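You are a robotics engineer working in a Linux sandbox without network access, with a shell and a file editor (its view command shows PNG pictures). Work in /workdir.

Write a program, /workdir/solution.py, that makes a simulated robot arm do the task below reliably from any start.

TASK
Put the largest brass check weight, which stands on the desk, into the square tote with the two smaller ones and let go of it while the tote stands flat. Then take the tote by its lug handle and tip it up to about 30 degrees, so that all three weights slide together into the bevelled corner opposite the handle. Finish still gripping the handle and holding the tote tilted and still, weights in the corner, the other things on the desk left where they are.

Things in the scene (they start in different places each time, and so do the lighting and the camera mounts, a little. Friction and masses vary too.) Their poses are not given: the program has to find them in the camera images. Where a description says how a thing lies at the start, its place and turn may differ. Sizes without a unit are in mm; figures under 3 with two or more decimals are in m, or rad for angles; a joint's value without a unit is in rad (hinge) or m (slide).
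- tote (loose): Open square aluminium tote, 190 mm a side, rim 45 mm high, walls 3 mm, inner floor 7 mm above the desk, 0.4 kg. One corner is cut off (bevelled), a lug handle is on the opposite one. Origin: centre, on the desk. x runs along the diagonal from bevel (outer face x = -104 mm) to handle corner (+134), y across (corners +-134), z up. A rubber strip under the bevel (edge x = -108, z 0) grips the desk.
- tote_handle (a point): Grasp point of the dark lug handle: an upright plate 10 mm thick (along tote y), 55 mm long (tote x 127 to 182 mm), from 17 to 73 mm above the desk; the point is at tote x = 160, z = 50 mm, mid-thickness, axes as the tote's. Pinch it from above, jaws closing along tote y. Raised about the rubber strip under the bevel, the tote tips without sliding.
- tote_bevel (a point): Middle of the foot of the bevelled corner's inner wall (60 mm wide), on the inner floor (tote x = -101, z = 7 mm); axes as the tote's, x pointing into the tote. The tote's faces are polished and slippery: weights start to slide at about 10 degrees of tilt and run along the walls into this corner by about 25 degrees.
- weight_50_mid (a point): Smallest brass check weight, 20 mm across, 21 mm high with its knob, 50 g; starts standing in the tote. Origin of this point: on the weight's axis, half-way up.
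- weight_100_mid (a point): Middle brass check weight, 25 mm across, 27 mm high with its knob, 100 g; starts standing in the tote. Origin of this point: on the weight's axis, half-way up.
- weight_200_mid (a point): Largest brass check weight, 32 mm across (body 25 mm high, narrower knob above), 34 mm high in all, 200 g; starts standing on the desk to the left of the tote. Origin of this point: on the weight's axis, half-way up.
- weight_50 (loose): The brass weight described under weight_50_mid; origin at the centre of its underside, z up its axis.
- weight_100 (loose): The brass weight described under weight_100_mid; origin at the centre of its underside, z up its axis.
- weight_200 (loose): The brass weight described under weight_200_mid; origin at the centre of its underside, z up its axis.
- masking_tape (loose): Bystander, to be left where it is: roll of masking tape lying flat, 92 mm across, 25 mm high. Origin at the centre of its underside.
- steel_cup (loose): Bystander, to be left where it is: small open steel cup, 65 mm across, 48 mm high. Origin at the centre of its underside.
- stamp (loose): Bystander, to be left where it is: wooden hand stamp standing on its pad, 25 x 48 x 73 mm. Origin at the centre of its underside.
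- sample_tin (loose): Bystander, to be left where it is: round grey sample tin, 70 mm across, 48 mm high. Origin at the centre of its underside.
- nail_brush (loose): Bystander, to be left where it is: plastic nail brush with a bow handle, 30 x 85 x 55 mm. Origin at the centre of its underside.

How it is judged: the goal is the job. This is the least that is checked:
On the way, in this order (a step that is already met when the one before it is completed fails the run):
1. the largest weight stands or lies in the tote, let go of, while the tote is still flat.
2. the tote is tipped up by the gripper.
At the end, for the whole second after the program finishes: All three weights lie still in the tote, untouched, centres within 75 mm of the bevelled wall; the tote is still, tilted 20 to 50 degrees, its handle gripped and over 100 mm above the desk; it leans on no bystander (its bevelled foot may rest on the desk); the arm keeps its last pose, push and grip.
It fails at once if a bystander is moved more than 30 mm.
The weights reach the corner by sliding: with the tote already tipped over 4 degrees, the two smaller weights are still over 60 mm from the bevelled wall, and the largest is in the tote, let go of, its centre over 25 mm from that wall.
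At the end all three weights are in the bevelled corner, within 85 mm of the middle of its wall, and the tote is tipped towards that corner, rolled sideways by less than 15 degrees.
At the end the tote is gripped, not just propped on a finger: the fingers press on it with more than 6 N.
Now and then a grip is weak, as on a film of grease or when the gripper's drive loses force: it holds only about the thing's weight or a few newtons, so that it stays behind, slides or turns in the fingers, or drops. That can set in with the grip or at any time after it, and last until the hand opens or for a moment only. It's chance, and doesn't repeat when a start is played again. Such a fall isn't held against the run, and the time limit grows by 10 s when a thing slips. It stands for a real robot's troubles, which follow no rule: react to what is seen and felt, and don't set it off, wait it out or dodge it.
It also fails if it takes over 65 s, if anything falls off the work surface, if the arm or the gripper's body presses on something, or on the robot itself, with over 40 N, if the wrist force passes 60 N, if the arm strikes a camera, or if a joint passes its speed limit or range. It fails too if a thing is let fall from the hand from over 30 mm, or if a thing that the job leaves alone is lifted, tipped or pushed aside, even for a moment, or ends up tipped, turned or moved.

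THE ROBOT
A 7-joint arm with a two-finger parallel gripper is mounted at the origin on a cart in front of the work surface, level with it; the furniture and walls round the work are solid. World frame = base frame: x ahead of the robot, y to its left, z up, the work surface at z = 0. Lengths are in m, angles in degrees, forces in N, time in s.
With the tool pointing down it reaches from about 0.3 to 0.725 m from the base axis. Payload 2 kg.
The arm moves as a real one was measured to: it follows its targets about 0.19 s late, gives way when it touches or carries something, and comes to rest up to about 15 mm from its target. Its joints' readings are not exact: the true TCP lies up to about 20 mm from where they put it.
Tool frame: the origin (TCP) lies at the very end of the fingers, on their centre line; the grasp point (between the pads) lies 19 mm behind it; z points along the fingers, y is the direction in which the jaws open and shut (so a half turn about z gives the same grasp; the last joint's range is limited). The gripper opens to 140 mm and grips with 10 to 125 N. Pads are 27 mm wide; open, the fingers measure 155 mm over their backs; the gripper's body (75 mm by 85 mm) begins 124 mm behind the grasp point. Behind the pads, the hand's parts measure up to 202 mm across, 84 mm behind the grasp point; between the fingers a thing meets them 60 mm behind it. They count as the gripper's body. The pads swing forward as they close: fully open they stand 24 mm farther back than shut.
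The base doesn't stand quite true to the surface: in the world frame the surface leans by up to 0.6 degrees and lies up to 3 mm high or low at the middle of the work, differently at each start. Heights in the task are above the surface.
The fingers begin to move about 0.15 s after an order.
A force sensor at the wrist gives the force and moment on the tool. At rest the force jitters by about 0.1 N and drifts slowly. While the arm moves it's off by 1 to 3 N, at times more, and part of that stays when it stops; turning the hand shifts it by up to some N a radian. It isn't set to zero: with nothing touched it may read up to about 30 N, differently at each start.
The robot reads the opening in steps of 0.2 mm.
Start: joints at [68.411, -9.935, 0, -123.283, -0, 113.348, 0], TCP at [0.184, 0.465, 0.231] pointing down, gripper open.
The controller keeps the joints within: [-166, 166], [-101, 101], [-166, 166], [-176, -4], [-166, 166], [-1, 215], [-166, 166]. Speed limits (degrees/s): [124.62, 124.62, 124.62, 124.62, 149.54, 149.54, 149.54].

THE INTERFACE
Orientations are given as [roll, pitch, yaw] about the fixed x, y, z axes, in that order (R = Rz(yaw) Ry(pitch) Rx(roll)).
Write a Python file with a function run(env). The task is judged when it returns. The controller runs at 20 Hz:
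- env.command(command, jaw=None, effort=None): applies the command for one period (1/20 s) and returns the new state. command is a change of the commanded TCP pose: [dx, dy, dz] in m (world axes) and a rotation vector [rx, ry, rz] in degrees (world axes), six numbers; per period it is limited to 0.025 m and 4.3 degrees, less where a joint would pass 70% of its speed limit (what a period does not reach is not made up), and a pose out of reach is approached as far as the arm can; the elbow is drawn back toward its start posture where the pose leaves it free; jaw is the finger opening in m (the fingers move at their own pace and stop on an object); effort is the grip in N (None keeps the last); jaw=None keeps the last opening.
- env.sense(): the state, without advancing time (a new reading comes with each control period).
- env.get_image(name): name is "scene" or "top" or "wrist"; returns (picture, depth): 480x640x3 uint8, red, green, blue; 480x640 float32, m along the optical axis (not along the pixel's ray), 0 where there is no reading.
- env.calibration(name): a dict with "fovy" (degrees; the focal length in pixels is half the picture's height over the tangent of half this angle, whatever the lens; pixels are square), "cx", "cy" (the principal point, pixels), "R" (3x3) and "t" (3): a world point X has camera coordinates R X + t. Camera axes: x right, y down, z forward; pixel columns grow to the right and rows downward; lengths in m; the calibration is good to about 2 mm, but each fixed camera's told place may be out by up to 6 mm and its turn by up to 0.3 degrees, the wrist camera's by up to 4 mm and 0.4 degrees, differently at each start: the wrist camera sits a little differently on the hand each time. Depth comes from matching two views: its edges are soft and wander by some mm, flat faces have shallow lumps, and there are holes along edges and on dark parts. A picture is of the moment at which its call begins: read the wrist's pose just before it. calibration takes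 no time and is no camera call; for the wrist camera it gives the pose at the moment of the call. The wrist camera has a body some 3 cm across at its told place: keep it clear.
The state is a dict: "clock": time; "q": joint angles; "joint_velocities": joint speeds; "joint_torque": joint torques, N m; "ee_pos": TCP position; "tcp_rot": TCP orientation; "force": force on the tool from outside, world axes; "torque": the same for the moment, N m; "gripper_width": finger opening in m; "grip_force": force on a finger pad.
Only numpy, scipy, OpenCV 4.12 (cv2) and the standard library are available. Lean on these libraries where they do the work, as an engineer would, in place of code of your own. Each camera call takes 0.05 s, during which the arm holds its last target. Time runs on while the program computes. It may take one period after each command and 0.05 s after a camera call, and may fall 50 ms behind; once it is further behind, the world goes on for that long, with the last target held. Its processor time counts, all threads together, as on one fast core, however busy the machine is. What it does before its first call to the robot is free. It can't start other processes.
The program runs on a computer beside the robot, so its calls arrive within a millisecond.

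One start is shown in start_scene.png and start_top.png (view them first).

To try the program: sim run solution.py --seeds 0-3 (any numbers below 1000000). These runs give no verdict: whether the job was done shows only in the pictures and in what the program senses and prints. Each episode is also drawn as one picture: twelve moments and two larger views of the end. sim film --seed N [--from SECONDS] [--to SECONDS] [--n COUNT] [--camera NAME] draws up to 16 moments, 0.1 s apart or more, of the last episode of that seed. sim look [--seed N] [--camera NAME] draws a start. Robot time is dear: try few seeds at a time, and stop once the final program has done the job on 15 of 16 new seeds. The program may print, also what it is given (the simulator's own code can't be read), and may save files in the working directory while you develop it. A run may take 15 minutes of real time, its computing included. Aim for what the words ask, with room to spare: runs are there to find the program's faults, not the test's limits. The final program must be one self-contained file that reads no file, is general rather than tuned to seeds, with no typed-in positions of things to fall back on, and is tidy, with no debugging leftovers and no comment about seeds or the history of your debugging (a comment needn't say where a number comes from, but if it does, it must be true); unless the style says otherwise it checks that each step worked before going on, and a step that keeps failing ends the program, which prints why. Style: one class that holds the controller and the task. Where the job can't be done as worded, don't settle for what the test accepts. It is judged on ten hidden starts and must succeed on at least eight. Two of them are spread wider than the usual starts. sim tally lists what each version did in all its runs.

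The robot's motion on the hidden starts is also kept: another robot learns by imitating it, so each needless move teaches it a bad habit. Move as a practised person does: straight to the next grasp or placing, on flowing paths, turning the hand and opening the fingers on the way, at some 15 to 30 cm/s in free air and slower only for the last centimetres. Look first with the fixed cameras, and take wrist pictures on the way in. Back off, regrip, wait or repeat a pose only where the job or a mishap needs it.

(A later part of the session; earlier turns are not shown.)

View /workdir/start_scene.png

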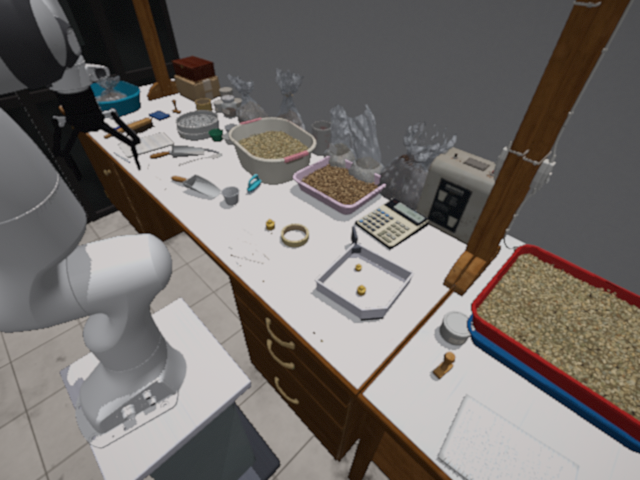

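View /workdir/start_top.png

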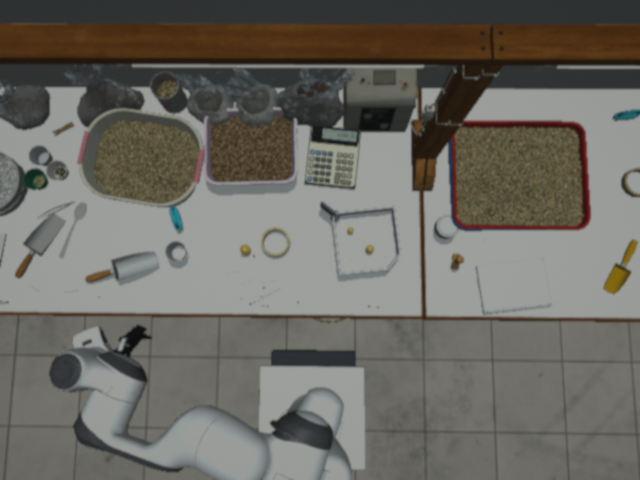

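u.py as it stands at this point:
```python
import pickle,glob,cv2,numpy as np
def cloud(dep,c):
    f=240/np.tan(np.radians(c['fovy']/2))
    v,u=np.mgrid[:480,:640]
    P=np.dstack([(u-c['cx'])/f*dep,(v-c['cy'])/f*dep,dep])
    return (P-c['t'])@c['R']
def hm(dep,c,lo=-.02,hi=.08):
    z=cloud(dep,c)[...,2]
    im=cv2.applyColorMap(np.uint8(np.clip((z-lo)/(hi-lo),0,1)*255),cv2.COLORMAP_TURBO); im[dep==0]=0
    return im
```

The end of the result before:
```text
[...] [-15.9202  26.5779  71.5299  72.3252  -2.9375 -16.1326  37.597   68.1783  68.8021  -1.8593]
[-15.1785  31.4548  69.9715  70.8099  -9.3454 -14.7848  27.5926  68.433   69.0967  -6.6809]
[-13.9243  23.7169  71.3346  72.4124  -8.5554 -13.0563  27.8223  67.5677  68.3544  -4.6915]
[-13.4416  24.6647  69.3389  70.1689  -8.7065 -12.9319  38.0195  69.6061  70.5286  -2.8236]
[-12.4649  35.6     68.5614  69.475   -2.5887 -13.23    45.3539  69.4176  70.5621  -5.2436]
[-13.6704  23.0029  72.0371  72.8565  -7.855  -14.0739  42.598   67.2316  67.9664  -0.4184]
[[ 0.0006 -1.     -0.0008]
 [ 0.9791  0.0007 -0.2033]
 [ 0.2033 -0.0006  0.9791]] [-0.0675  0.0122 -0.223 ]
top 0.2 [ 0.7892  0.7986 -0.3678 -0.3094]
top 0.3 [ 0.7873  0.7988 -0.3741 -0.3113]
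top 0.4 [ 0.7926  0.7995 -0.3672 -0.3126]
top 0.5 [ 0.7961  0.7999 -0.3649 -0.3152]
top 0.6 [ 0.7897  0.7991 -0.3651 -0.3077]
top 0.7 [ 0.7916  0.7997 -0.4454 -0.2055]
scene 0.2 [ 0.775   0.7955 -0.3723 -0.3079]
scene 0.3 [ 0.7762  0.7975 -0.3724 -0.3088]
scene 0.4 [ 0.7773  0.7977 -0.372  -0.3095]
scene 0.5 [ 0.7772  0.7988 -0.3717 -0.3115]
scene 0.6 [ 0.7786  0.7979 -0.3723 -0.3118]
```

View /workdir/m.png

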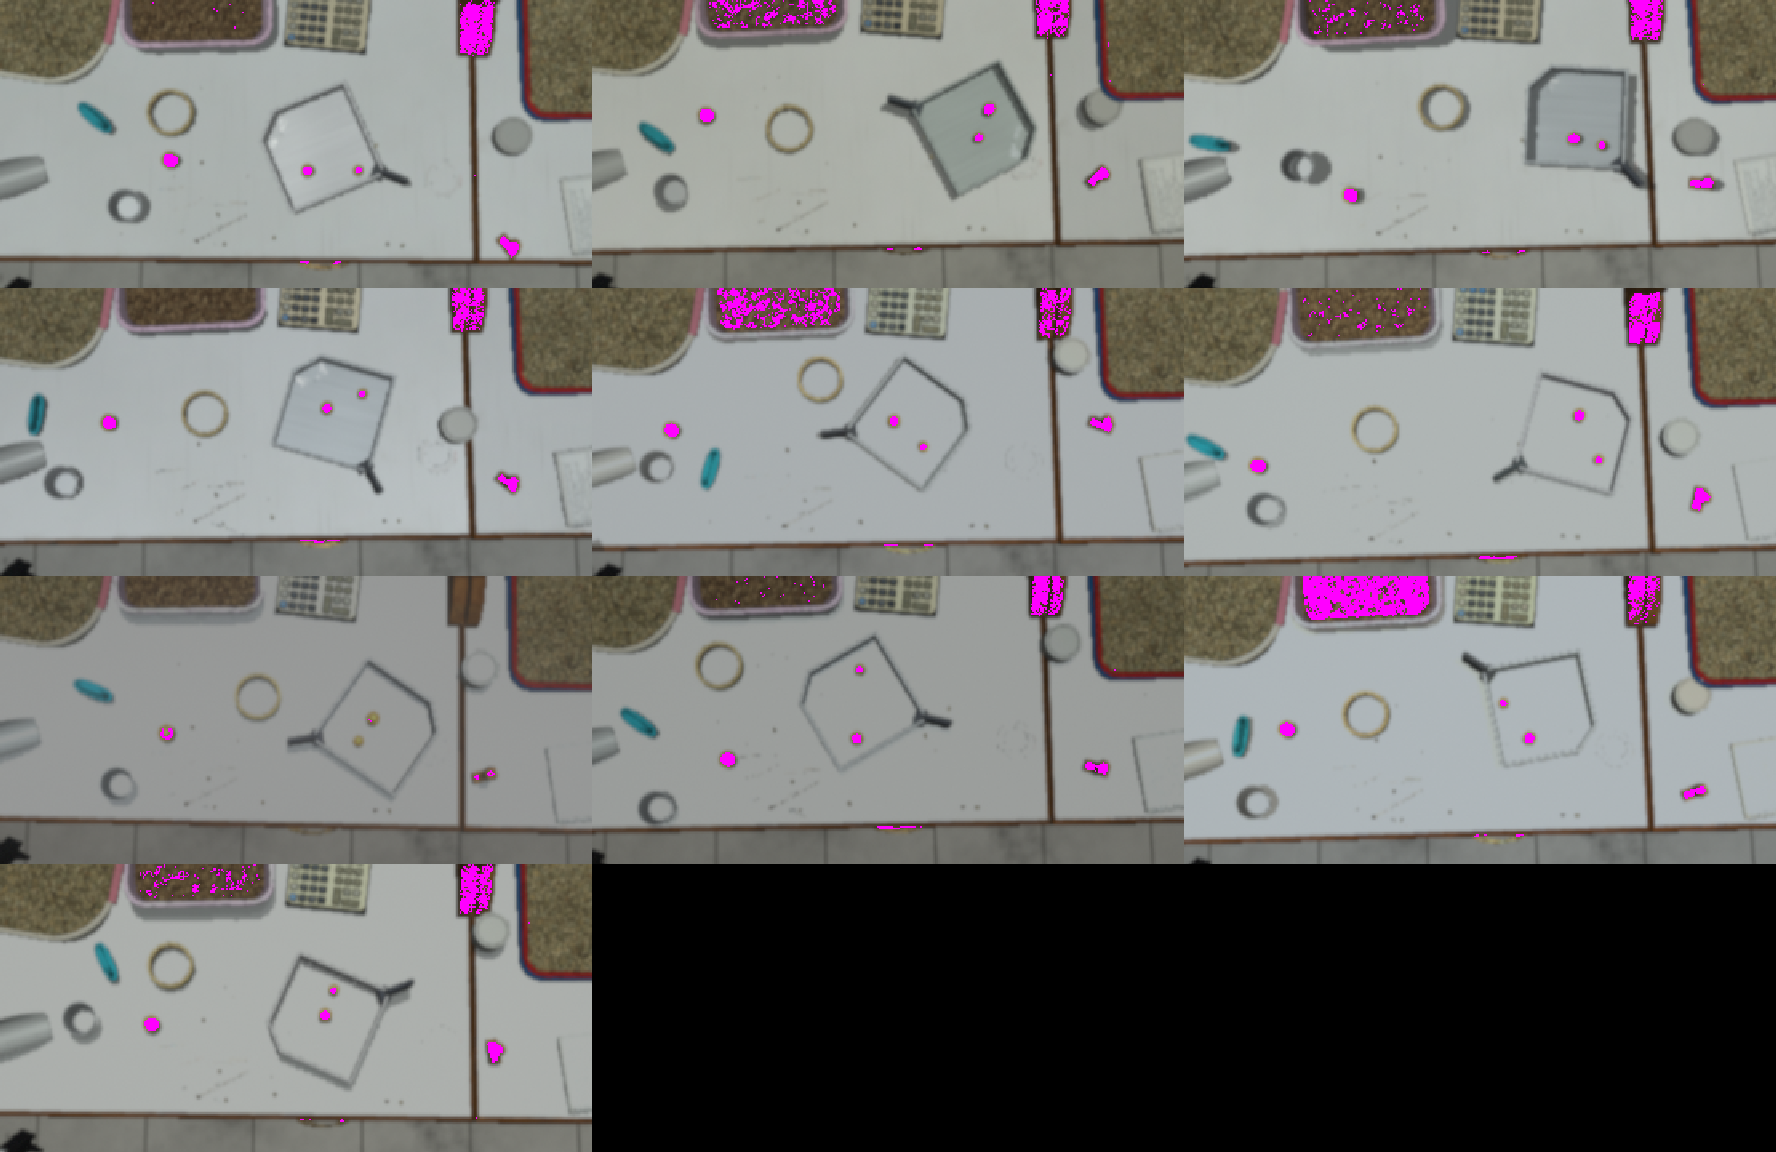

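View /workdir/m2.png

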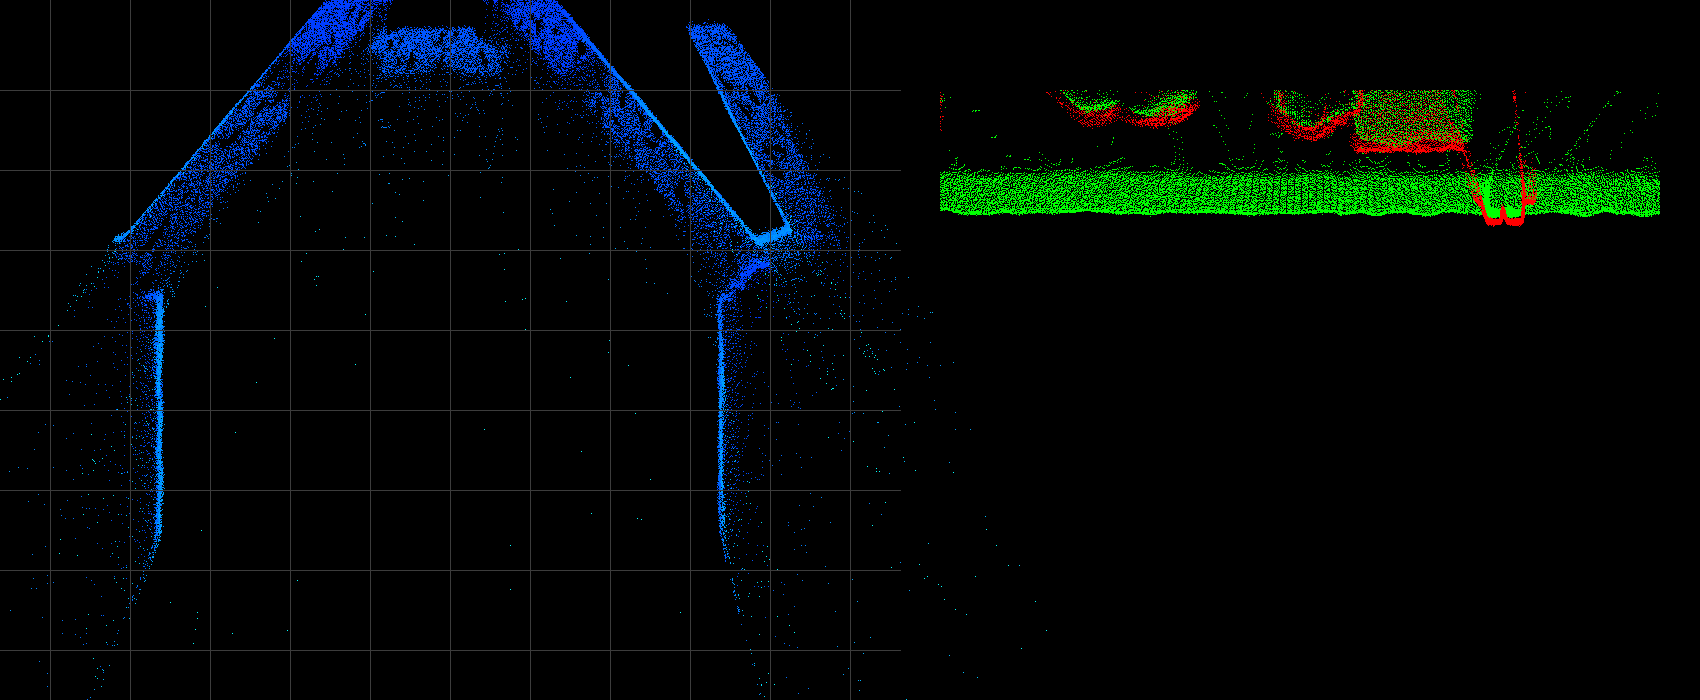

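```bash
cd /workdir; cat > v.py <<'E'
from u import *
from scipy import ndimage as ni
np.set_printoptions(precision=3,suppress=True,linewidth=150)
fs=sorted(glob.glob('data/g_*'))
for f in fs:
  d=pickle.load(open(f,'rb'))
  for n in('top',):
    (im,dep),c=d[n]
    P=cloud(dep,c); 
    W=(P[...,0]>.3)&(P[...,0]<.7)&(abs(P[...,1])<.55)&(dep>0)
    desk=W&(abs(P[...,2])<.03)
    z0=np.median(P[desk][:,2])
    I=im/np.median(im[desk],0)
    s=((I[...,0]-I[...,2])/(I[...,0]+I[...,2]+.05)).astype('f4')
    g=cv2.GaussianBlur(s,(0,0),2); dog=g-cv2.GaussianBlur(s,(0,0),5)
    pk=(dog==ni.maximum_filter(dog,7))&(dog>.04)&(ni.maximum_filter(W,3))
    Ib=cv2.GaussianBlur(I,(0,0),1.5)
    print(f,z0,np.median(im[desk],0))
    for v,u in sorted(zip(*np.nonzero(pk)),key=lambda p:-dog[p])[:9]:
        r,gg,b=Ib[v,u]
        a=np.linspace(0,6.28,24); ring=s[np.int32(v+.5+9*np.sin(a)),np.int32(u+.5+9*np.cos(a))]
        print('  ',P[v,u]-[0,0,z0],'dog %.3f g %.2f hue %.2f val %.2f ring %.2f %.2f'%(dog[v,u],g[v,u],(gg-b)/(r-b),r,np.median(ring),ring.max()))
E
python3 v.py
```

```text
data/g_1799214053498.pkl 0.004925236349930964 [170. 177. 174.]
   [0.493 0.245 0.018] dog 0.206 g 0.35 hue 0.68 val 0.81 ring 0.00 0.01
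   [ 0.474 -0.019  0.031] dog 0.200 g 0.28 hue 0.67 val 0.83 ring -0.00 0.00
   [ 0.329 -0.401  0.044] dog 0.175 g 0.36 hue 0.51 val 0.65 ring 0.01 0.37
   [ 0.586 -0.435  0.096] dog 0.171 g 0.34 hue 0.08 val 0.67 ring 0.10 0.52
   [ 0.704 -0.426  0.1  ] dog 0.170 g 0.33 hue 0.06 val 0.63 ring 0.17 0.53
   [ 0.615 -0.426  0.101] dog 0.166 g 0.36 hue 0.09 val 0.63 ring 0.17 0.55
   [ 0.475 -0.115  0.015] dog 0.160 g 0.21 hue 0.66 val 0.85 ring -0.00 0.00
   [ 0.656 -0.425  0.097] dog 0.159 g 0.33 hue 0.01 val 0.61 ring 0.18 0.50
   [ 0.669 -0.423  0.105] dog 0.158 g 0.33 hue 0.05 val 0.65 ring 0.17 0.53
data/g_1799214053499.pkl 0.0001247518692109043 [169. 173. 165.]
   [0.556 0.337 0.015] dog 0.237 g 0.39 hue 0.69 val 0.79 ring 0.00 0.00
   [ 0.557 -0.209  0.025] dog 0.226 g 0.31 hue 0.69 val 0.78 ring -0.02 -0.02
   [ 0.503 -0.187  0.017] dog 0.186 g 0.23 hue 0.69 val 0.76 ring -0.02 -0.02
   [ 0.425 -0.412  0.05 ] dog 0.185 g 0.32 hue 0.51 val 0.62 ring -0.00 0.34
   [ 0.58  -0.424  0.1  ] dog 0.172 g 0.34 hue 0.08 val 0.64 ring 0.09 0.54
   [ 0.654 -0.413  0.109] dog 0.167 g 0.35 hue 0.08 val 0.62 ring 0.17 0.53
   [ 0.696 -0.416  0.108] dog 0.165 g 0.34 hue 0.14 val 0.62 ring 0.17 0.55
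   [ 0.61  -0.416  0.101] dog 0.165 g 0.36 hue 0.10 val 0.61 ring 0.17 0.55
   [ 0.568 -0.456  0.1  ] dog 0.153 g 0.36 hue 0.12 val 0.63 ring 0.18 0.52
data/g_1799214068811.pkl 0.007622097700331237 [177. 182. 178.]
   [ 0.515 -0.191  0.015] dog 0.238 g 0.32 hue 0.69 val 0.78 ring -0.02 -0.02
   [0.418 0.243 0.027] dog 0.219 g 0.36 hue 0.69 val 0.75 ring -0.00 0.01
   [ 0.418 -0.438  0.037] dog 0.195 g 0.34 hue 0.51 val 0.63 ring -0.00 0.39
   [ 0.501 -0.246  0.017] dog 0.186 g 0.23 hue 0.68 val 0.75 ring -0.02 -0.02
   [ 0.421 -0.421  0.017] dog 0.173 g 0.30 hue 0.52 val 0.71 ring -0.00 0.40
   [ 0.657 -0.423  0.097] dog 0.166 g 0.36 hue 0.07 val 0.61 ring 0.18 0.54
   [ 0.617 -0.422  0.102] dog 0.161 g 0.36 hue 0.11 val 0.60 ring 0.17 0.52
   [ 0.586 -0.429  0.102] dog 0.161 g 0.32 hue 0.05 val 0.65 ring 0.08 0.49
   [ 0.576 -0.466  0.085] dog 0.150 g 0.34 hue 0.04 val 0.61 ring 0.17 0.52
data/g_1799214069239.pkl 0.00759880291165362 [173. 179. 180.]
   [0.525 0.348 0.031] dog 0.196 g 0.33 hue 0.69 val 0.81 ring -0.00 0.00
   [ 0.55  -0.072  0.031] dog 0.186 g 0.25 hue 0.68 val 0.86 ring -0.02 -0.01
   [ 0.396 -0.417  0.051] dog 0.181 g 0.33 hue 0.52 val 0.64 ring -0.00 0.39
   [ 0.581 -0.435  0.107] dog 0.180 g 0.36 hue 0.07 val 0.69 ring 0.08 0.53
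   [ 0.614 -0.432  0.092] dog 0.161 g 0.36 hue 0.07 val 0.60 ring 0.17 0.55
   [ 0.7   -0.43   0.104] dog 0.159 g 0.33 hue 0.11 val 0.60 ring 0.17 0.54
   [ 0.654 -0.427  0.106] dog 0.157 g 0.34 hue 0.04 val 0.62 ring 0.18 0.55
   [ 0.579 -0.141  0.024] dog 0.153 g 0.19 hue 0.68 val 0.84 ring -0.02 -0.01
   [ 0.408 -0.407  0.02 ] dog 0.150 g 0.28 hue 0.52 val 0.50 ring -0.00 0.34
data/g_1799214070444.pkl -0.011826453280403531 [168. 174. 176.]
   [0.528 0.41  0.037] dog 0.223 g 0.38 hue 0.74 val 0.92 ring 0.00 0.00
   [ 0.521 -0.434  0.052] dog 0.213 g 0.39 hue 0.51 val 0.68 ring 0.00 0.41
   [ 0.536 -0.024  0.029] dog 0.193 g 0.28 hue 0.77 val 0.90 ring 0.00 0.00
   [ 0.58  -0.437  0.104] dog 0.173 g 0.35 hue 0.10 val 0.63 ring 0.09 0.52
   [ 0.61  -0.426  0.105] dog 0.164 g 0.36 hue 0.08 val 0.61 ring 0.18 0.55
   [ 0.702 -0.43   0.097] dog 0.157 g 0.33 hue 0.14 val 0.61 ring 0.18 0.54
   [ 0.669 -0.426  0.104] dog 0.157 g 0.34 hue 0.09 val 0.63 ring 0.19 0.55
   [ 0.528 -0.423  0.007] dog 0.155 g 0.30 hue 0.52 val 0.54 ring 0.00 0.43
   [ 0.487 -0.08   0.009] dog 0.151 g 0.21 hue 0.74 val 0.89 ring 0.00 0.01
data/g_1799214070707.pkl 0.005614506727321822 [174. 180. 180.]
   [0.477 0.403 0.031] dog 0.215 g 0.38 hue 0.76 val 0.87 ring 0.00 0.01
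   [ 0.553 -0.208  0.028] dog 0.211 g 0.31 hue 0.74 val 0.88 ring 0.00 0.00
   [ 0.391 -0.426  0.058] dog 0.188 g 0.37 hue 0.52 val 0.65 ring 0.00 0.40
   [ 0.376 -0.428  0.01 ] dog 0.170 g 0.33 hue 0.54 val 0.67 ring 0.00 0.43
   [ 0.604 -0.422  0.103] dog 0.167 g 0.36 hue 0.10 val 0.61 ring 0.18 0.54
   [ 0.697 -0.422  0.103] dog 0.167 g 0.33 hue 0.09 val 0.60 ring 0.17 0.54
   [ 0.574 -0.432  0.102] dog 0.166 g 0.34 hue 0.12 val 0.64 ring 0.09 0.53
   [ 0.648 -0.42   0.107] dog 0.165 g 0.35 hue 0.10 val 0.62 ring 0.19 0.53
   [ 0.469 -0.244  0.001] dog 0.164 g 0.23 hue 0.73 val 0.91 ring 0.00 0.01
data/g_1799214076426.pkl 0.0020819029719497725 [151. 152. 151.]
   [0.472 0.231 0.02 ] dog 0.144 g 0.25 hue 0.83 val 0.89 ring -0.00 0.00
   [ 0.293 -0.01   1.743] dog 0.136 g 0.22 hue 0.51 val 0.81 ring -0.00 0.28
   [ 0.513 -0.168  0.024] dog 0.135 g 0.20 hue 0.82 val 0.89 ring -0.00 0.00
   [ 0.468 -0.14   0.026] dog 0.111 g 0.15 hue 0.80 val 0.91 ring -0.00 0.00
   [ 0.403 -0.377  0.007] dog 0.110 g 0.19 hue 0.51 val 0.73 ring 0.00 0.29
   [ 0.668 -0.427  0.112] dog 0.109 g 0.25 hue 0.16 val 0.65 ring 0.14 0.38
   [ 0.587 -0.437  0.105] dog 0.102 g 0.22 hue 0.15 val 0.66 ring 0.09 0.35
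   [ 0.621 -0.429  0.103] dog 0.101 g 0.24 hue 0.13 val 0.64 ring 0.14 0.36
   [ 0.574 -0.455  0.113] dog 0.101 g 0.23 hue 0.14 val 0.66 ring 0.14 0.35
data/g_1799214077148.pkl 0.0024633855116032253 [155. 158. 156.]
   [0.433 0.272 0.02 ] dog 0.196 g 0.34 hue 0.75 val 0.84 ring 0.00 0.00
   [0.469 0.028 0.024] dog 0.183 g 0.26 hue 0.76 val 0.86 ring 0.00 0.00
   [ 0.405 -0.431  0.056] dog 0.180 g 0.31 hue 0.53 val 0.71 ring 0.00 0.41
   [ 0.616 -0.421  0.109] dog 0.170 g 0.35 hue 0.06 val 0.59 ring 0.17 0.56
   [ 0.584 -0.433  0.105] dog 0.168 g 0.33 hue 0.05 val 0.62 ring 0.08 0.48
   [ 0.663 -0.429  0.088] dog 0.164 g 0.35 hue 0.13 val 0.60 ring 0.18 0.55
   [ 0.412 -0.417  0.004] dog 0.161 g 0.27 hue 0.54 val 0.60 ring 0.00 0.38
   [0.604 0.021 0.015] dog 0.154 g 0.21 hue 0.72 val 0.82 ring 0.00 0.00
   [ 0.577 -0.456  0.095] dog 0.150 g 0.33 hue 0.10 val 0.60 ring 0.17 0.54
data/g_1799214078017.pkl 0.004886164572925207 [174. 182. 185.]
   [0.509 0.348 0.034] dog 0.215 g 0.37 hue 0.74 val 0.84 ring 0.00 0.00
   [ 0.477 -0.112  0.033] dog 0.204 g 0.30 hue 0.75 val 0.90 ring 0.00 0.00
   [ 0.369 -0.428  0.06 ] dog 0.203 g 0.34 hue 0.49 val 0.77 ring 0.00 0.44
   [ 0.362 -0.418  0.017] dog 0.193 g 0.33 hue 0.51 val 0.73 ring 0.00 0.46
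   [ 0.613 -0.43   0.091] dog 0.170 g 0.37 hue 0.11 val 0.61 ring 0.18 0.53
   [ 0.704 -0.427  0.101] dog 0.168 g 0.34 hue 0.09 val 0.60 ring 0.19 0.52
   [ 0.652 -0.423  0.113] dog 0.166 g 0.36 hue 0.10 val 0.62 ring 0.20 0.54
   [ 0.55  -0.066  0.014] dog 0.165 g 0.22 hue 0.72 val 0.90 ring 0.00 0.02
   [ 0.585 -0.436  0.093] dog 0.153 g 0.34 hue 0.15 val 0.64 ring 0.12 0.53
data/g_1799214078588.pkl -0.008553063488319794 [172. 175. 172.]
   [0.483 0.285 0.028] dog 0.195 g 0.33 hue 0.76 val 0.80 ring 0.00 0.00
   [ 0.506 -0.048  0.022] dog 0.177 g 0.26 hue 0.78 val 0.83 ring 0.00 0.00
   [ 0.442 -0.378  0.037] dog 0.175 g 0.35 hue 0.54 val 0.63 ring 0.00 0.18
   [ 0.623 -0.423  0.106] dog 0.168 g 0.35 hue 0.04 val 0.60 ring 0.17 0.52
   [ 0.59  -0.435  0.104] dog 0.166 g 0.32 hue 0.05 val 0.62 ring 0.08 0.46
   [0.282 0.013 1.747] dog 0.159 g 0.35 hue 0.11 val 0.61 ring 0.17 0.54
   [ 0.581 -0.456  0.101] dog 0.150 g 0.33 hue 0.14 val 0.62 ring 0.17 0.55
   [ 0.558 -0.067  0.013] dog 0.143 g 0.19 hue 0.77 val 0.85 ring 0.00 0.00
   [ 0.578 -0.5    0.104] dog 0.142 g 0.33 hue 0.03 val 0.61 ring 0.18 0.49
```

```bash
cd /workdir; cat > dyn.py <<'E'
import numpy as np, pickle
from scipy.spatial.transform import Rotation as Ro
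def run(env):
    s=env.sense(); p=np.array(s['ee_pos']); R=Ro.from_euler('xyz',s['tcp_rot'],degrees=True)
    log=[];ims=[]
    def go(q,yaw,T,wait,jaw=None,pitch=0):
        nonlocal p,R,s
        R1=Ro.from_euler('xyz',[180,pitch,yaw],degrees=True); rv=(R1*R.inv()).as_rotvec(); p0,R0=p.copy(),R
        n=int(T*20)
        for i in range(1,n+int(wait*20)+1):
            u=min(i/n,1); u=u*u*(3-2*u)
            pn=p0+(np.array(q)-p0)*u; Rn=Ro.from_rotvec(rv*u)*R0
            s=env.command(np.r_[pn-p,(Rn*R.inv()).as_rotvec(degrees=True)],jaw=jaw); p,R=pn,Rn
            log.append((p,R.as_rotvec(),s))
        s=env.sense(); c=env.calibration('wrist'); ims.append((s,c,env.get_image('wrist')))
    go([.49,.245,.13],80,1.8,1,.065)
    go([.49,.245,.06],80,.8,1)
    go([.49,.245,.065],80,.3,.7)
    go([.495,.245,.065],80,.3,.7)
    go([.495,.24,.065],80,.3,.7)
    go([.495,.24,.13],80,.6,.6,.032)
    go([.5,-.04,.13],80,1.6,1)
    go([.46,-.19,.14],70,1.2,1,.05)
    go([.48,-.13,.24],70,2.5,1,.01,-30)
    pickle.dump((log,ims),open('/workdir/data/dyn.pkl','wb'))
E
sim run dyn.py --seeds 0; cat > v.py <<'E'
from u import *
from scipy.spatial.transform import Rotation as Ro
np.set_printoptions(precision=1,suppress=True,linewidth=170)
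log,ims=pickle.load(open('data/dyn.pkl','rb'))
for i in range(4,len(log),3):
    p,r,s=log[i]; pd=.8*log[i-4][0]+.2*log[i-3][0]
    er=(Ro.from_euler('xyz',s['tcp_rot'],degrees=True)*Ro.from_rotvec(log[i-4][1]).inv()).as_rotvec(degrees=True)
    print('%.2f'%s['clock'],p*1000,(s['ee_pos']-pd)*1000,er,s['force']-log[0][2]['force'],'%.1f'%(s['gripper_width']*1000))
o=[np.hstack([im[...,::-1],hm(dep,c)]) for s,c,(im,dep) in [ims[i] for i in(0,1,6,7)]]
cv2.imwrite('m.png',np.vstack(o))
E
python3 v.py
```

View /workdir/m.png

```text
seed 0: ran (18.85 s)
  peaks (forces smoothed over 0.04 s; joint_speed as a share of its limit): {'wrist_N': 1.28, 'joint_speed': 0.3}
seed 0 drawn, picture: /workdir/pics/film_11_0.png
1 run
0.25 [199.8 452.9 225. ] [-0.2 -0.  -0.1] [-0.   0.  -0.2] [-0.7  0.3 -0.2] 117.6
0.40 [222.4 436.7 217.6] [-2.8  0.8 -0.5] [-0.4  0.3 -0.6] [-1.7  0.7  0.6] 80.2
0.55 [252.1 415.5 207.9] [-2.4  2.4 -1.5] [-0.5  0.7 -0.8] [-1.1  1.  -1.1] 65.0
0.70 [286.7 390.7 196.6] [ 0.6  2.5 -2.6] [-0.6  0.8 -1.1] [-1.6  0.5 -0.1] 65.0
0.85 [324.1 363.8 184.3] [ 2.4  1.2 -2.4] [-0.5  0.9 -1.2] [-0.1 -0.6 -0. ] 65.0
1.00 [362.3 336.5 171.8] [ 1.6 -0.9 -0.3] [-0.2  0.8 -1.4] [-0.5  0.5 -0.9] 65.0
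1.15 [399.  310.2 159.8] [-0.3 -2.3  1.8] [ 0.2  0.8 -1.4] [-0.1  0.1  0. ] 65.0
1.30 [432.2 286.4 148.9] [-2.5 -4.3  1.3] [ 0.3  0.6 -1.4] [-1.9 -0.  -0.1] 65.0
1.45 [459.8 266.7 139.9] [-5.3 -8.  -0.5] [ 0.   0.3 -1.2] [-1.1 -1.2 -0.4] 65.0
1.60 [479.5 252.5 133.4] [ -6.5 -10.   -0.5] [-0.4 -0.  -1. ] [-0.9  0.9 -0.2] 65.0
1.75 [489.3 245.5 130.2] [-7.4 -9.5 -0.3] [-0.6 -0.1 -1. ] [-0.7  0.6 -0.8] 65.0
1.90 [490. 245. 130.] [-7.  -9.2 -1. ] [-0.7  0.  -1. ] [-0.4 -0.2 -0.4] 65.0
2.05 [490. 245. 130.] [-4.9 -9.2 -2.1] [-0.9  0.  -0.9] [-0.9  0.2 -0.6] 65.0
2.20 [490. 245. 130.] [-4.8 -6.8 -2. ] [-0.8  0.  -0.6] [-2.2  0.6 -0.3] 65.0
2.35 [490. 245. 130.] [-5.  -5.4 -1.7] [-0.8 -0.  -0.5] [-1.9  0.4 -0.1] 65.0
2.50 [490. 245. 130.] [-5.  -5.4 -1.7] [-0.7  0.  -0.5] [-2.   0.4 -0.2] 65.0
2.65 [490. 245. 130.] [-4.9 -5.5 -1.8] [-0.7  0.  -0.6] [-1.5  0.4 -0.4] 65.0
2.80 [490. 245. 130.] [-5.  -5.4 -1.8] [-0.7  0.1 -0.6] [-1.5  0.3 -0.4] 65.0
3.00 [490.  245.  123.5] [-5.  -5.2 -1.9] [-0.6  0.1 -0.6] [-1.6 -0.1 -0.2] 65.0
3.15 [490.  245.  107.9] [-4.3 -4.9 -0.3] [-0.7  0.  -0.6] [-1.5  0.  -0.1] 65.0
3.30 [490.  245.   88.5] [-1.7 -4.4  3.4] [-0.8 -0.1 -0.6] [-1.5  0.1  0.4] 65.0
3.45 [490.  245.   70.9] [-1.2 -4.3  3.3] [-0.9 -0.1 -0.6] [-2.   0.4  0.8] 65.0
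3.60 [490.  245.   60.8] [-1.6 -4.7  1.4] [-1.1  0.1 -0.6] [-2.2  0.3 -1.5] 65.0
3.75 [490. 245.  60.] [-1.7 -5.2 -0.1] [-1.2  0.2 -0.6] [-1.7  0.5 -1.5] 65.0
3.90 [490. 245.  60.] [-1.3 -5.1 -1.8] [-1.2  0.2 -0.6] [-1.6 -0.1 -0.7] 65.0
4.05 [490. 245.  60.] [-1.  -4.7 -1.8] [-1.1  0.2 -0.6] [-1.8  0.3 -0.3] 65.0
4.20 [490. 245.  60.] [-1.  -4.4 -1.9] [-1.   0.2 -0.6] [-1.7  0.5  0.2] 65.0
4.35 [490. 245.  60.] [-1.1 -4.1 -1.9] [-1.   0.3 -0.6] [-1.6  0.2 -0.2] 65.0
4.50 [490. 245.  60.] [-1.2 -3.8 -2. ] [-0.9  0.3 -0.6] [-1.5  0.4 -0. ] 65.0
4.65 [490. 245.  60.] [-1.3 -3.5 -2.1] [-0.8  0.3 -0.6] [-1.6  0.5 -0.2] 65.0
4.85 [490.  245.   62.5] [-1.5 -3.3 -2.2] [-0.8  0.3 -0.6] [-1.7  0.  -0.2] 65.0
5.00 [490. 245.  65.] [-1.6 -3.1 -3.8] [-0.7  0.4 -0.6] [-1.8  0.4 -0.1] 65.0
5.15 [490. 245.  65.] [-1.6 -2.8 -6.6] [-0.7  0.4 -0.6] [-2.2  0.2 -0.3] 65.0
5.30 [490. 245.  65.] [-1.5 -2.5 -6.5] [-0.6  0.4 -0.6] [-1.6  0.3 -0.2] 65.0
5.45 [490. 245.  65.] [-1.5 -2.3 -6.4] [-0.6  0.4 -0.6] [-1.8  0.2  0.2] 65.0
5.60 [490. 245.  65.] [-1.6 -2.1 -6.4] [-0.5  0.4 -0.6] [-1.9 -0.1 -0.2] 65.0
5.80 [490.4 245.   65. ] [-1.7 -1.9 -6.4] [-0.5  0.4 -0.6] [-1.7  0.3 -0.2] 65.0
5.95 [493.7 245.   65. ] [-1.8 -1.9 -6.5] [-0.4  0.4 -0.7] [-1.5  0.2 -0.1] 65.0
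6.10 [495. 245.  65.] [-3.1 -2.  -5.6] [-0.4  0.3 -0.7] [-1.6  0.9 -0. ] 65.0
6.25 [495. 245.  65.] [-3.5 -2.1 -4.5] [-0.3  0.2 -0.9] [-1.6  0.2  0. ] 65.0
6.40 [495. 245.  65.] [-3.2 -2.  -4.3] [-0.2  0.2 -0.9] [-1.5  0.3 -0.2] 65.0
6.55 [495. 245.  65.] [-3.4 -1.7 -4.3] [-0.2  0.2 -0.9] [-1.6  0.3 -0. ] 65.0
6.70 [495. 245.  65.] [-3.5 -1.5 -4.3] [-0.2  0.2 -0.9] [-1.4  0.5  0. ] 65.0
6.90 [495.  243.7  65. ] [-3.5 -1.4 -4.3] [-0.1  0.3 -0.9] [-1.8  0.3  0.2] 65.0
7.05 [495.  240.4  65. ] [-3.3 -1.4 -4.3] [-0.1  0.3 -0.9] [-1.7  0.3  0. ] 65.0
7.20 [495. 240.  65.] [-2.3 -0.2 -4.4] [-0.1  0.3 -1. ] [-1.6  0.8 -0. ] 65.0
7.35 [495. 240.  65.] [-1.5 -0.6 -4.4] [-0.1  0.3 -1. ] [-1.1  0.4  0.2] 65.0
7.50 [495. 240.  65.] [-1.6 -0.5 -4.4] [-0.1  0.3 -1. ] [-1.3  0.1 -0. ] 65.0
7.65 [495. 240.  65.] [-1.8  0.  -4.4] [-0.   0.3 -1. ] [-1.2  0.3 -0. ] 65.0
7.80 [495. 240.  65.] [-1.9  0.2 -4.4] [-0.   0.3 -1. ] [-1.   0.7 -0.2] 65.0
8.00 [495.  240.   75.2] [-1.9  0.2 -4.4] [-0.   0.3 -1. ] [-1.1  0.7 -0.2] 65.0
8.15 [495.  240.   97.5] [-0.   1.3 -6.8] [ 0.2  0.1 -1. ] [-2.   0.1 -0.9] 32.7
8.30 [495.  240.  119.8] [  2.    2.9 -11.4] [ 0.3 -0.1 -1. ] [-1.   0.  -0.7] 32.0
8.45 [495. 240. 130.] [  3.4   4.4 -10.3] [ 0.6 -0.2 -1. ] [-2.1  0.5  1.1] 32.0
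8.60 [495. 240. 130.] [ 3.6  4.9 -6.2] [ 0.8 -0.5 -0.9] [-1.3 -0.2  1. ] 32.0
8.75 [495. 240. 130.] [ 2.7  4.5 -2.9] [ 0.9 -0.5 -0.9] [-1.5  0.4  0.5] 32.0
8.90 [495. 240. 130.] [ 2.1  4.3 -3.1] [ 0.8 -0.4 -0.9] [-1.7  0.4  0.1] 32.0
9.05 [495. 240. 130.] [ 2.   4.2 -3.1] [ 0.8 -0.4 -0.9] [-1.7  0.2  0.1] 32.0
9.25 [495.1 233.1 130. ] [ 2.   4.1 -3.1] [ 0.8 -0.4 -1. ] [-1.8  0.5  0.5] 32.0
9.40 [495.5 214.2 130. ] [ 3.   4.7 -3.3] [ 0.8 -0.3 -1. ] [-2.1  1.   0.7] 32.0
9.55 [496. 186. 130.] [ 5.5  7.4 -5.2] [ 0.7 -0.1 -1. ] [-1.5  1.5 -0.1] 32.0
9.70 [496.6 151.4 130. ] [ 7.5  6.5 -6.9] [ 0.5  0.2 -1.1] [-1.1  1.3 -0.2] 32.0
9.85 [497.3 113.1 130. ] [ 8.7  3.6 -6.7] [ 0.4  0.4 -1.3] [-1.5  0.7  0.8] 32.0
10.00 [498.   73.9 130. ] [ 8.5  1.1 -5.6] [ 0.3  0.6 -1.4] [-1.5  1.5 -0.5] 32.0
10.15 [498.6  36.5 130. ] [ 7.2 -0.4 -4.7] [ 0.3  0.7 -1.4] [-1.3  1.4 -0.5] 32.0
10.30 [499.2   3.8 130. ] [ 5.4 -0.9 -4.1] [ 0.4  0.7 -1.5] [-1.3 -0.5  0.9] 32.0
10.45 [499.7 -21.6 130. ] [ 3.9 -0.7 -3.8] [ 0.5  0.7 -1.5] [-1.8  0.7 -0.3] 32.0
10.60 [499.9 -36.9 130. ] [ 2.8  0.2 -3.7] [ 0.5  0.7 -1.4] [-0.9 -0.8  0.6] 32.0
10.75 [500. -40. 130.] [ 1.7  1.4 -3.7] [ 0.6  0.7 -1.4] [-2.  -1.   0.8] 32.0
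10.90 [500. -40. 130.] [ 1.2  1.5 -3.8] [ 0.6  0.7 -1.3] [-1.4  0.   0.5] 32.0
11.05 [500. -40. 130.] [ 1.2  2.  -3.7] [ 0.6  0.7 -1.2] [-1.3  0.5  0.2] 32.0
11.20 [500. -40. 130.] [ 1.3  3.2 -3.7] [ 0.5  0.7 -1. ] [-1.8  0.5 -0.1] 32.0
11.35 [500. -40. 130.] [ 1.4  3.3 -3.6] [ 0.5  0.7 -1. ] [-2.   0.3 -0.1] 32.0
11.50 [500. -40. 130.] [ 1.3  2.9 -3.6] [ 0.5  0.7 -1.1] [-2.   0.4 -0.4] 32.0
11.65 [500. -40. 130.] [ 1.3  2.7 -3.5] [ 0.5  0.7 -1.1] [-1.8  0.6  0.2] 32.0
11.85 [499.2 -43.  130.2] [ 1.4  2.6 -3.5] [ 0.4  0.7 -1.1] [-1.8  0.3  0.1] 32.0
12.00 [495.5 -56.8 131.1] [ 1.5  1.8 -3.5] [ 0.4  0.7 -1.2] [-1.3  0.8 -0.1] 49.7
12.15 [489.6 -78.9 132.6] [ 3.1  2.8 -4.3] [ 0.4  0.7 -1.2] [-0.3  1.  -0. ] 50.0
12.30 [ 482.5 -105.6  134.4] [ 4.8  3.2 -5. ] [ 0.5  0.6 -1.3] [-1.4  1.4 -0.3] 50.0
12.45 [ 475.  -133.6  136.2] [ 5.9  1.5 -5.1] [ 0.5  0.4 -1.3] [-2.2  0.7  1.2] 50.0
12.60 [ 468.2 -159.2  137.9] [ 6.4 -0.2 -4.7] [ 0.5  0.2 -1.4] [-0.2  1.1  0.9] 50.0
12.75 [ 463.  -178.9  139.3] [ 6.3 -0.6 -4.8] [ 0.5 -0.1 -1.3] [-1.5 -0.5  1.3] 50.0
12.90 [ 460.2 -189.2  139.9] [ 5.2  0.3 -5.5] [ 0.5 -0.2 -1.2] [-0.6 -0.4  0.1] 50.0
13.05 [ 460. -190.  140.] [ 4.2  1.5 -6.2] [ 0.5 -0.2 -1.1] [-0.1 -0.8  0.5] 50.0
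13.20 [ 460. -190.  140.] [ 3.5  0.8 -6.4] [ 0.5 -0.2 -1.1] [-0.2  0.1  0.6] 50.0
13.35 [ 460. -190.  140.] [ 3.9  1.7 -6.3] [ 0.5 -0.2 -1. ] [-0.2  0.2  0.6] 50.0
13.50 [ 460. -190.  140.] [ 4.3  2.4 -6.2] [ 0.4 -0.2 -0.9] [-0.5  0.4  0.3] 50.0
13.65 [ 460. -190.  140.] [ 4.2  2.1 -6.1] [ 0.4 -0.2 -0.9] [-0.6  0.4  0.2] 50.0
13.80 [ 460. -190.  140.] [ 4.1  1.7 -6. ] [ 0.3 -0.2 -1. ] [-0.5  0.1  0.4] 50.0
13.95 [ 460. -190.  140.] [ 4.   1.5 -6. ] [ 0.3 -0.2 -1. ] [-0.7  0.4  0.4] 50.0
14.15 [ 460.2 -189.4  141. ] [ 4.   1.3 -5.9] [ 0.3 -0.2 -1. ] [-0.5  0.7  0.4] 50.0
14.30 [ 460.8 -187.6  144. ] [ 3.7  0.4 -6.3] [ 0.1 -0.1 -0.9] [-0.3  0.7  0.3] 15.2
14.45 [ 461.7 -184.9  148.6] [ 3.  -2.4 -7.6] [-0.5 -0.  -0.8] [-0.2  0.1  0.1] 10.1
14.60 [ 462.9 -181.3  154.5] [ 1.9 -3.3 -8.7] [-0.7  0.  -0.7] [-0.1  0.5  0.2] 10.1
14.75 [ 464.3 -177.   161.6] [ 1.3 -3.6 -8.8] [-0.7  0.1 -0.8] [-0.3 -0.1  0.6] 10.1
14.90 [ 465.9 -172.3  169.5] [ 1.1 -3.5 -8.5] [-0.7  0.1 -0.8] [-0.6 -0.2  0.6] 10.1
15.05 [ 467.6 -167.1  178.1] [ 1.  -3.2 -8.4] [-0.8  0.2 -0.8] [-0.5 -0.5  2. ] 10.1
15.20 [ 469.4 -161.8  187. ] [ 0.9 -2.8 -8.5] [-0.8  0.3 -0.8] [-0.1 -0.2  1.8] 10.1
15.35 [ 471.2 -156.4  196. ] [ 0.7 -2.6 -8.7] [-0.8  0.4 -0.8] [ 0.  -0.4  1.3] 10.1
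15.50 [ 473.  -151.1  204.8] [ 0.4 -2.8 -8.9] [-0.8  0.4 -0.9] [-0.1 -0.4  2.9] 10.1
15.65 [ 474.6 -146.1  213.2] [ 0.2 -2.9 -9.1] [-0.9  0.5 -0.9] [ 0.6 -0.9  2.4] 10.1
15.80 [ 476.2 -141.5  220.9] [-0.1 -2.9 -9.2] [-0.9  0.6 -0.9] [-0.2  0.2  2.9] 10.1
15.95 [ 477.5 -137.4  227.6] [-0.3 -2.8 -9.1] [-0.9  0.6 -0.8] [-0.1  0.2  3.3] 10.1
16.10 [ 478.6 -134.1  233.1] [-0.7 -2.6 -8.8] [-1.   0.7 -0.8] [ 0.2 -0.3  3.9] 10.1
16.25 [ 479.4 -131.7  237.2] [-1.  -2.3 -8.4] [-1.   0.7 -0.8] [-0.2 -1.   4.1] 10.1
16.40 [ 479.9 -130.3  239.5] [-1.3 -2.2 -8.1] [-1.1  0.7 -0.8] [-1.1 -1.   4.1] 10.1
16.55 [ 480. -130.  240.] [-1.7 -2.5 -7.9] [-1.2  0.7 -0.8] [-0.4 -0.1  4.2] 10.1
16.70 [ 480. -130.  240.] [-2.  -2.9 -7.6] [-1.1  0.6 -0.8] [-0.6 -0.3  4. ] 10.1
16.85 [ 480. -130.  240.] [-2.2 -3.  -7.4] [-1.1  0.6 -0.8] [-0.5 -0.3  4.1] 10.1
17.00 [ 480. -130.  240.] [-2.2 -2.8 -7.3] [-1.   0.6 -0.8] [-0.4 -0.6  4.1] 10.1
17.15 [ 480. -130.  240.] [-2.2 -2.7 -7.3] [-1.   0.6 -0.8] [-0.6 -0.7  4.1] 10.1
17.30 [ 480. -130.  240.] [-2.2 -2.7 -7.3] [-1.   0.6 -0.8] [-0.6 -0.7  4.1] 10.1
17.45 [ 480. -130.  240.] [-2.2 -2.7 -7.2] [-1.   0.6 -0.8] [-0.5 -0.5  4.3] 10.1
```

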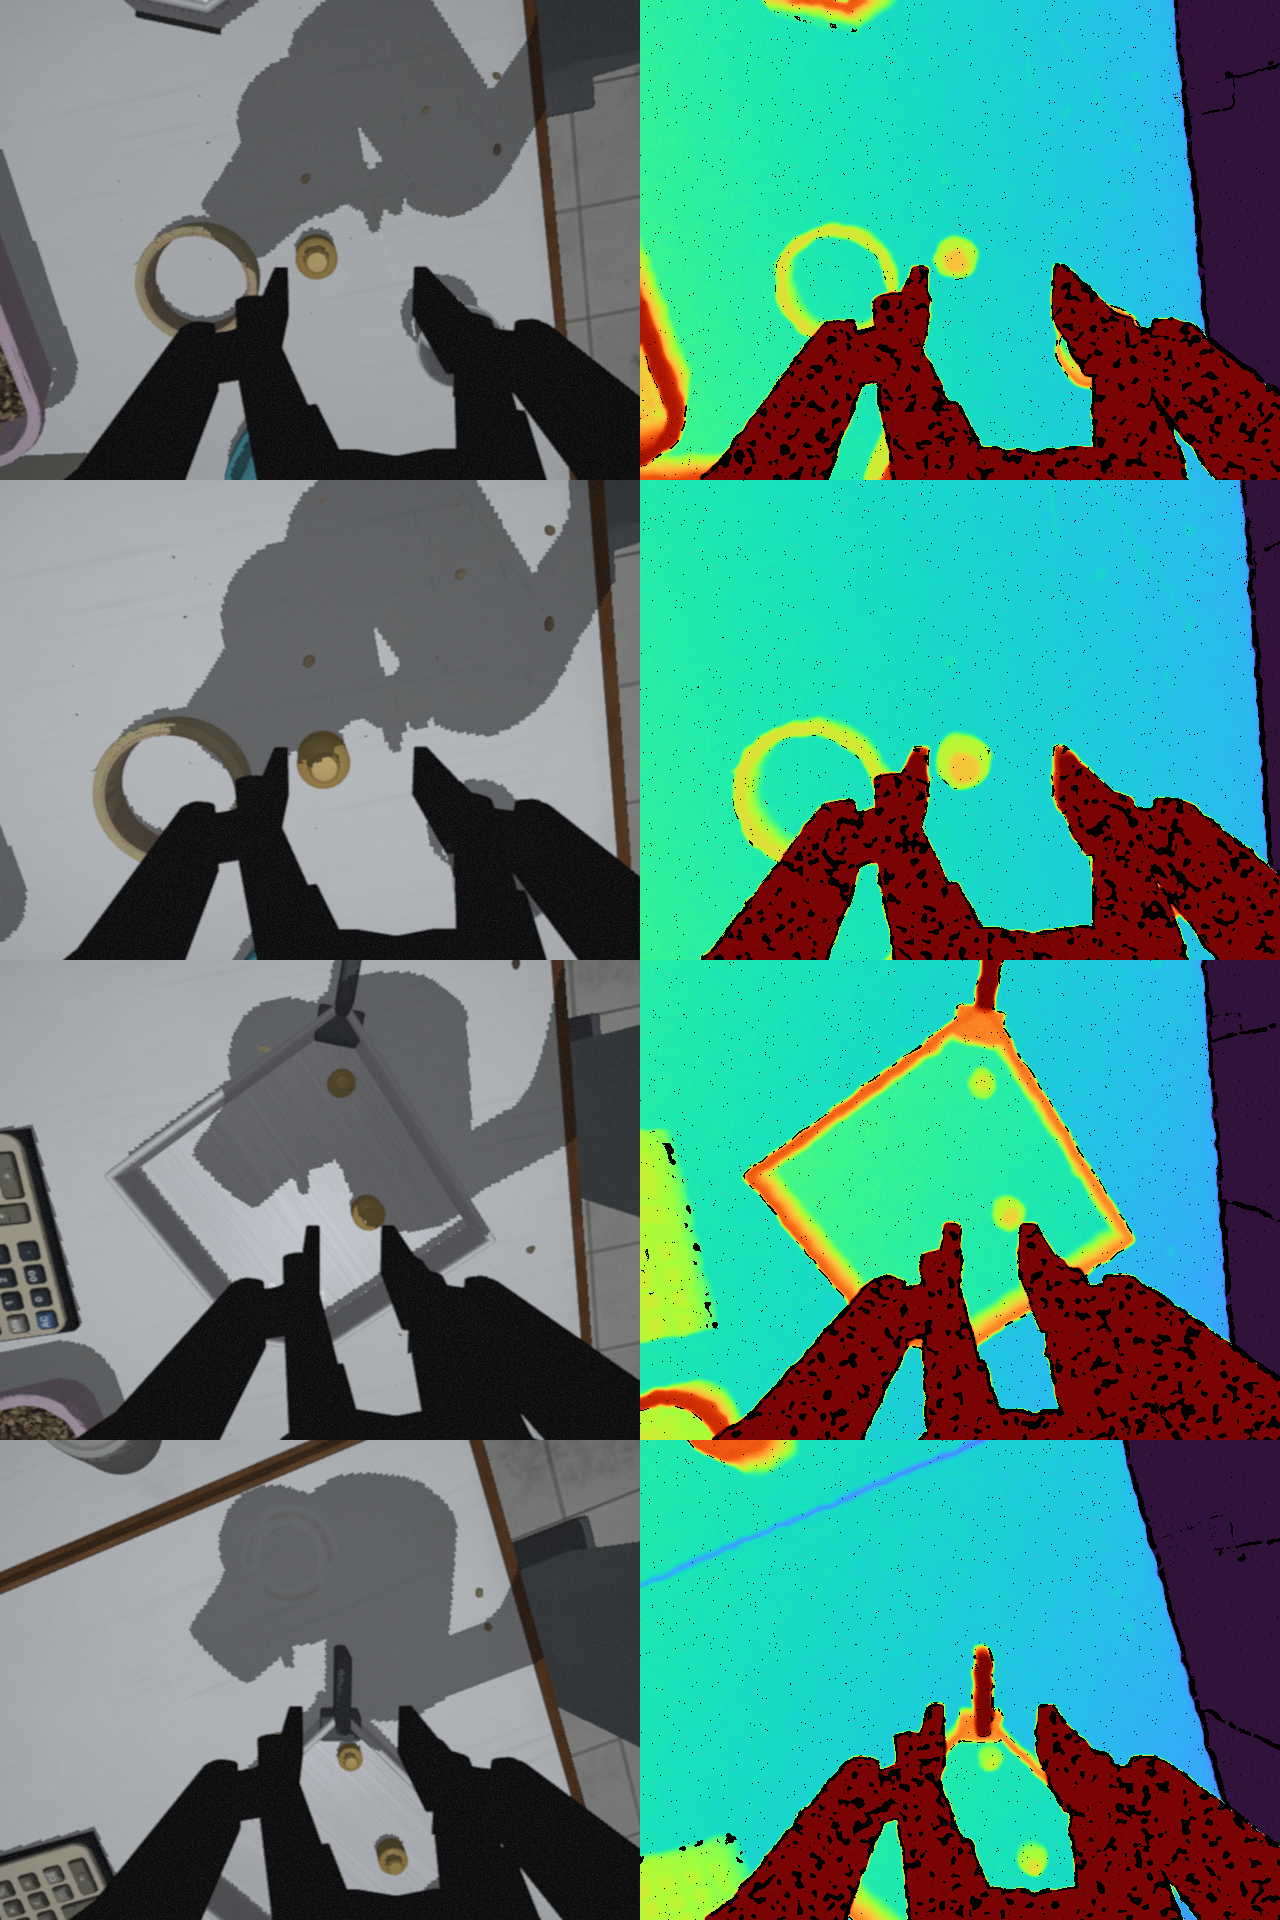

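```bash
cd /workdir; cat > v.py <<'E'
from u import *
np.set_printoptions(precision=3,suppress=True,linewidth=170)
log,ims=pickle.load(open('data/dyn.pkl','rb'))
o=[]
for i in (0,1,6,7,8):
    s,c,(im,dep)=ims[i]
    P=cloud(dep,c)[::4,::4].reshape(-1,3); k=abs(P[:,2]-.015)<.03
    A=np.c_[P[:,:2]-s['ee_pos'][:2],np.ones(len(P))]
    for t in (.01,.005,.003,.002,.002):
        w=np.linalg.lstsq(A[k],P[k,2],rcond=None)[0]; k=abs(A@w-P[:,2])<t
    print(np.degrees(w[:2]),w[2],np.std((A@w-P[:,2])[k]))
    I=im/np.median(im[::4,::4].reshape(-1,3)[k],0); I=cv2.blur(I,(3,3))
    S=(I[...,0]-I[...,2])/(I[...,0]+I[...,2]+.05); H=(I[...,1]-I[...,2])/np.maximum(I[...,0]-I[...,2],.01)
    if i in(1,6): o.append(np.hstack([cv2.applyColorMap(np.uint8(np.clip(x,0,1)*255),cv2.COLORMAP_TURBO) for x in(S,H*(S>.1))]))
    if i==1:
        for n,(v,u) in dict(w=(285,322),w2=(262,322),w3=(298,335),t=(300,97),t2=(245,180),t3=(310,112)).items(): print(n,S[v,u],H[v,u],I[v,u])
cv2.imwrite('m.png',np.vstack(o))
E
python3 v.py
```

View /workdir/m.png

```text
[ 1.813 -0.046] 0.010302747921893653 0.0007456311559229956
[1.782 0.018] 0.010160502858346262 0.0007045753251898321
w 0.2657700525805773 0.6627902402318993 [1.065 0.911 0.607]
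w2 0.29748436044189935 0.6507480829163 [0.496 0.412 0.257]
w3 0.341524877160087 0.6547074124943929 [0.804 0.658 0.382]
t 0.16964291656327438 0.7201150465082481 [0.894 0.82  0.628]
t2 0.14913838012722327 0.7128755681218113 [0.476 0.439 0.346]
t3 0.1525773367998976 0.5620043619225457 [0.439 0.385 0.316]
[ 1.383 -0.733] 0.008416833541025336 0.0007532979988932136
[ 0.99  -1.074] 0.0076276119827096795 0.0007711702134321648
[1.492 0.29 ] 0.006149066501243218 0.0011000503911440076
```

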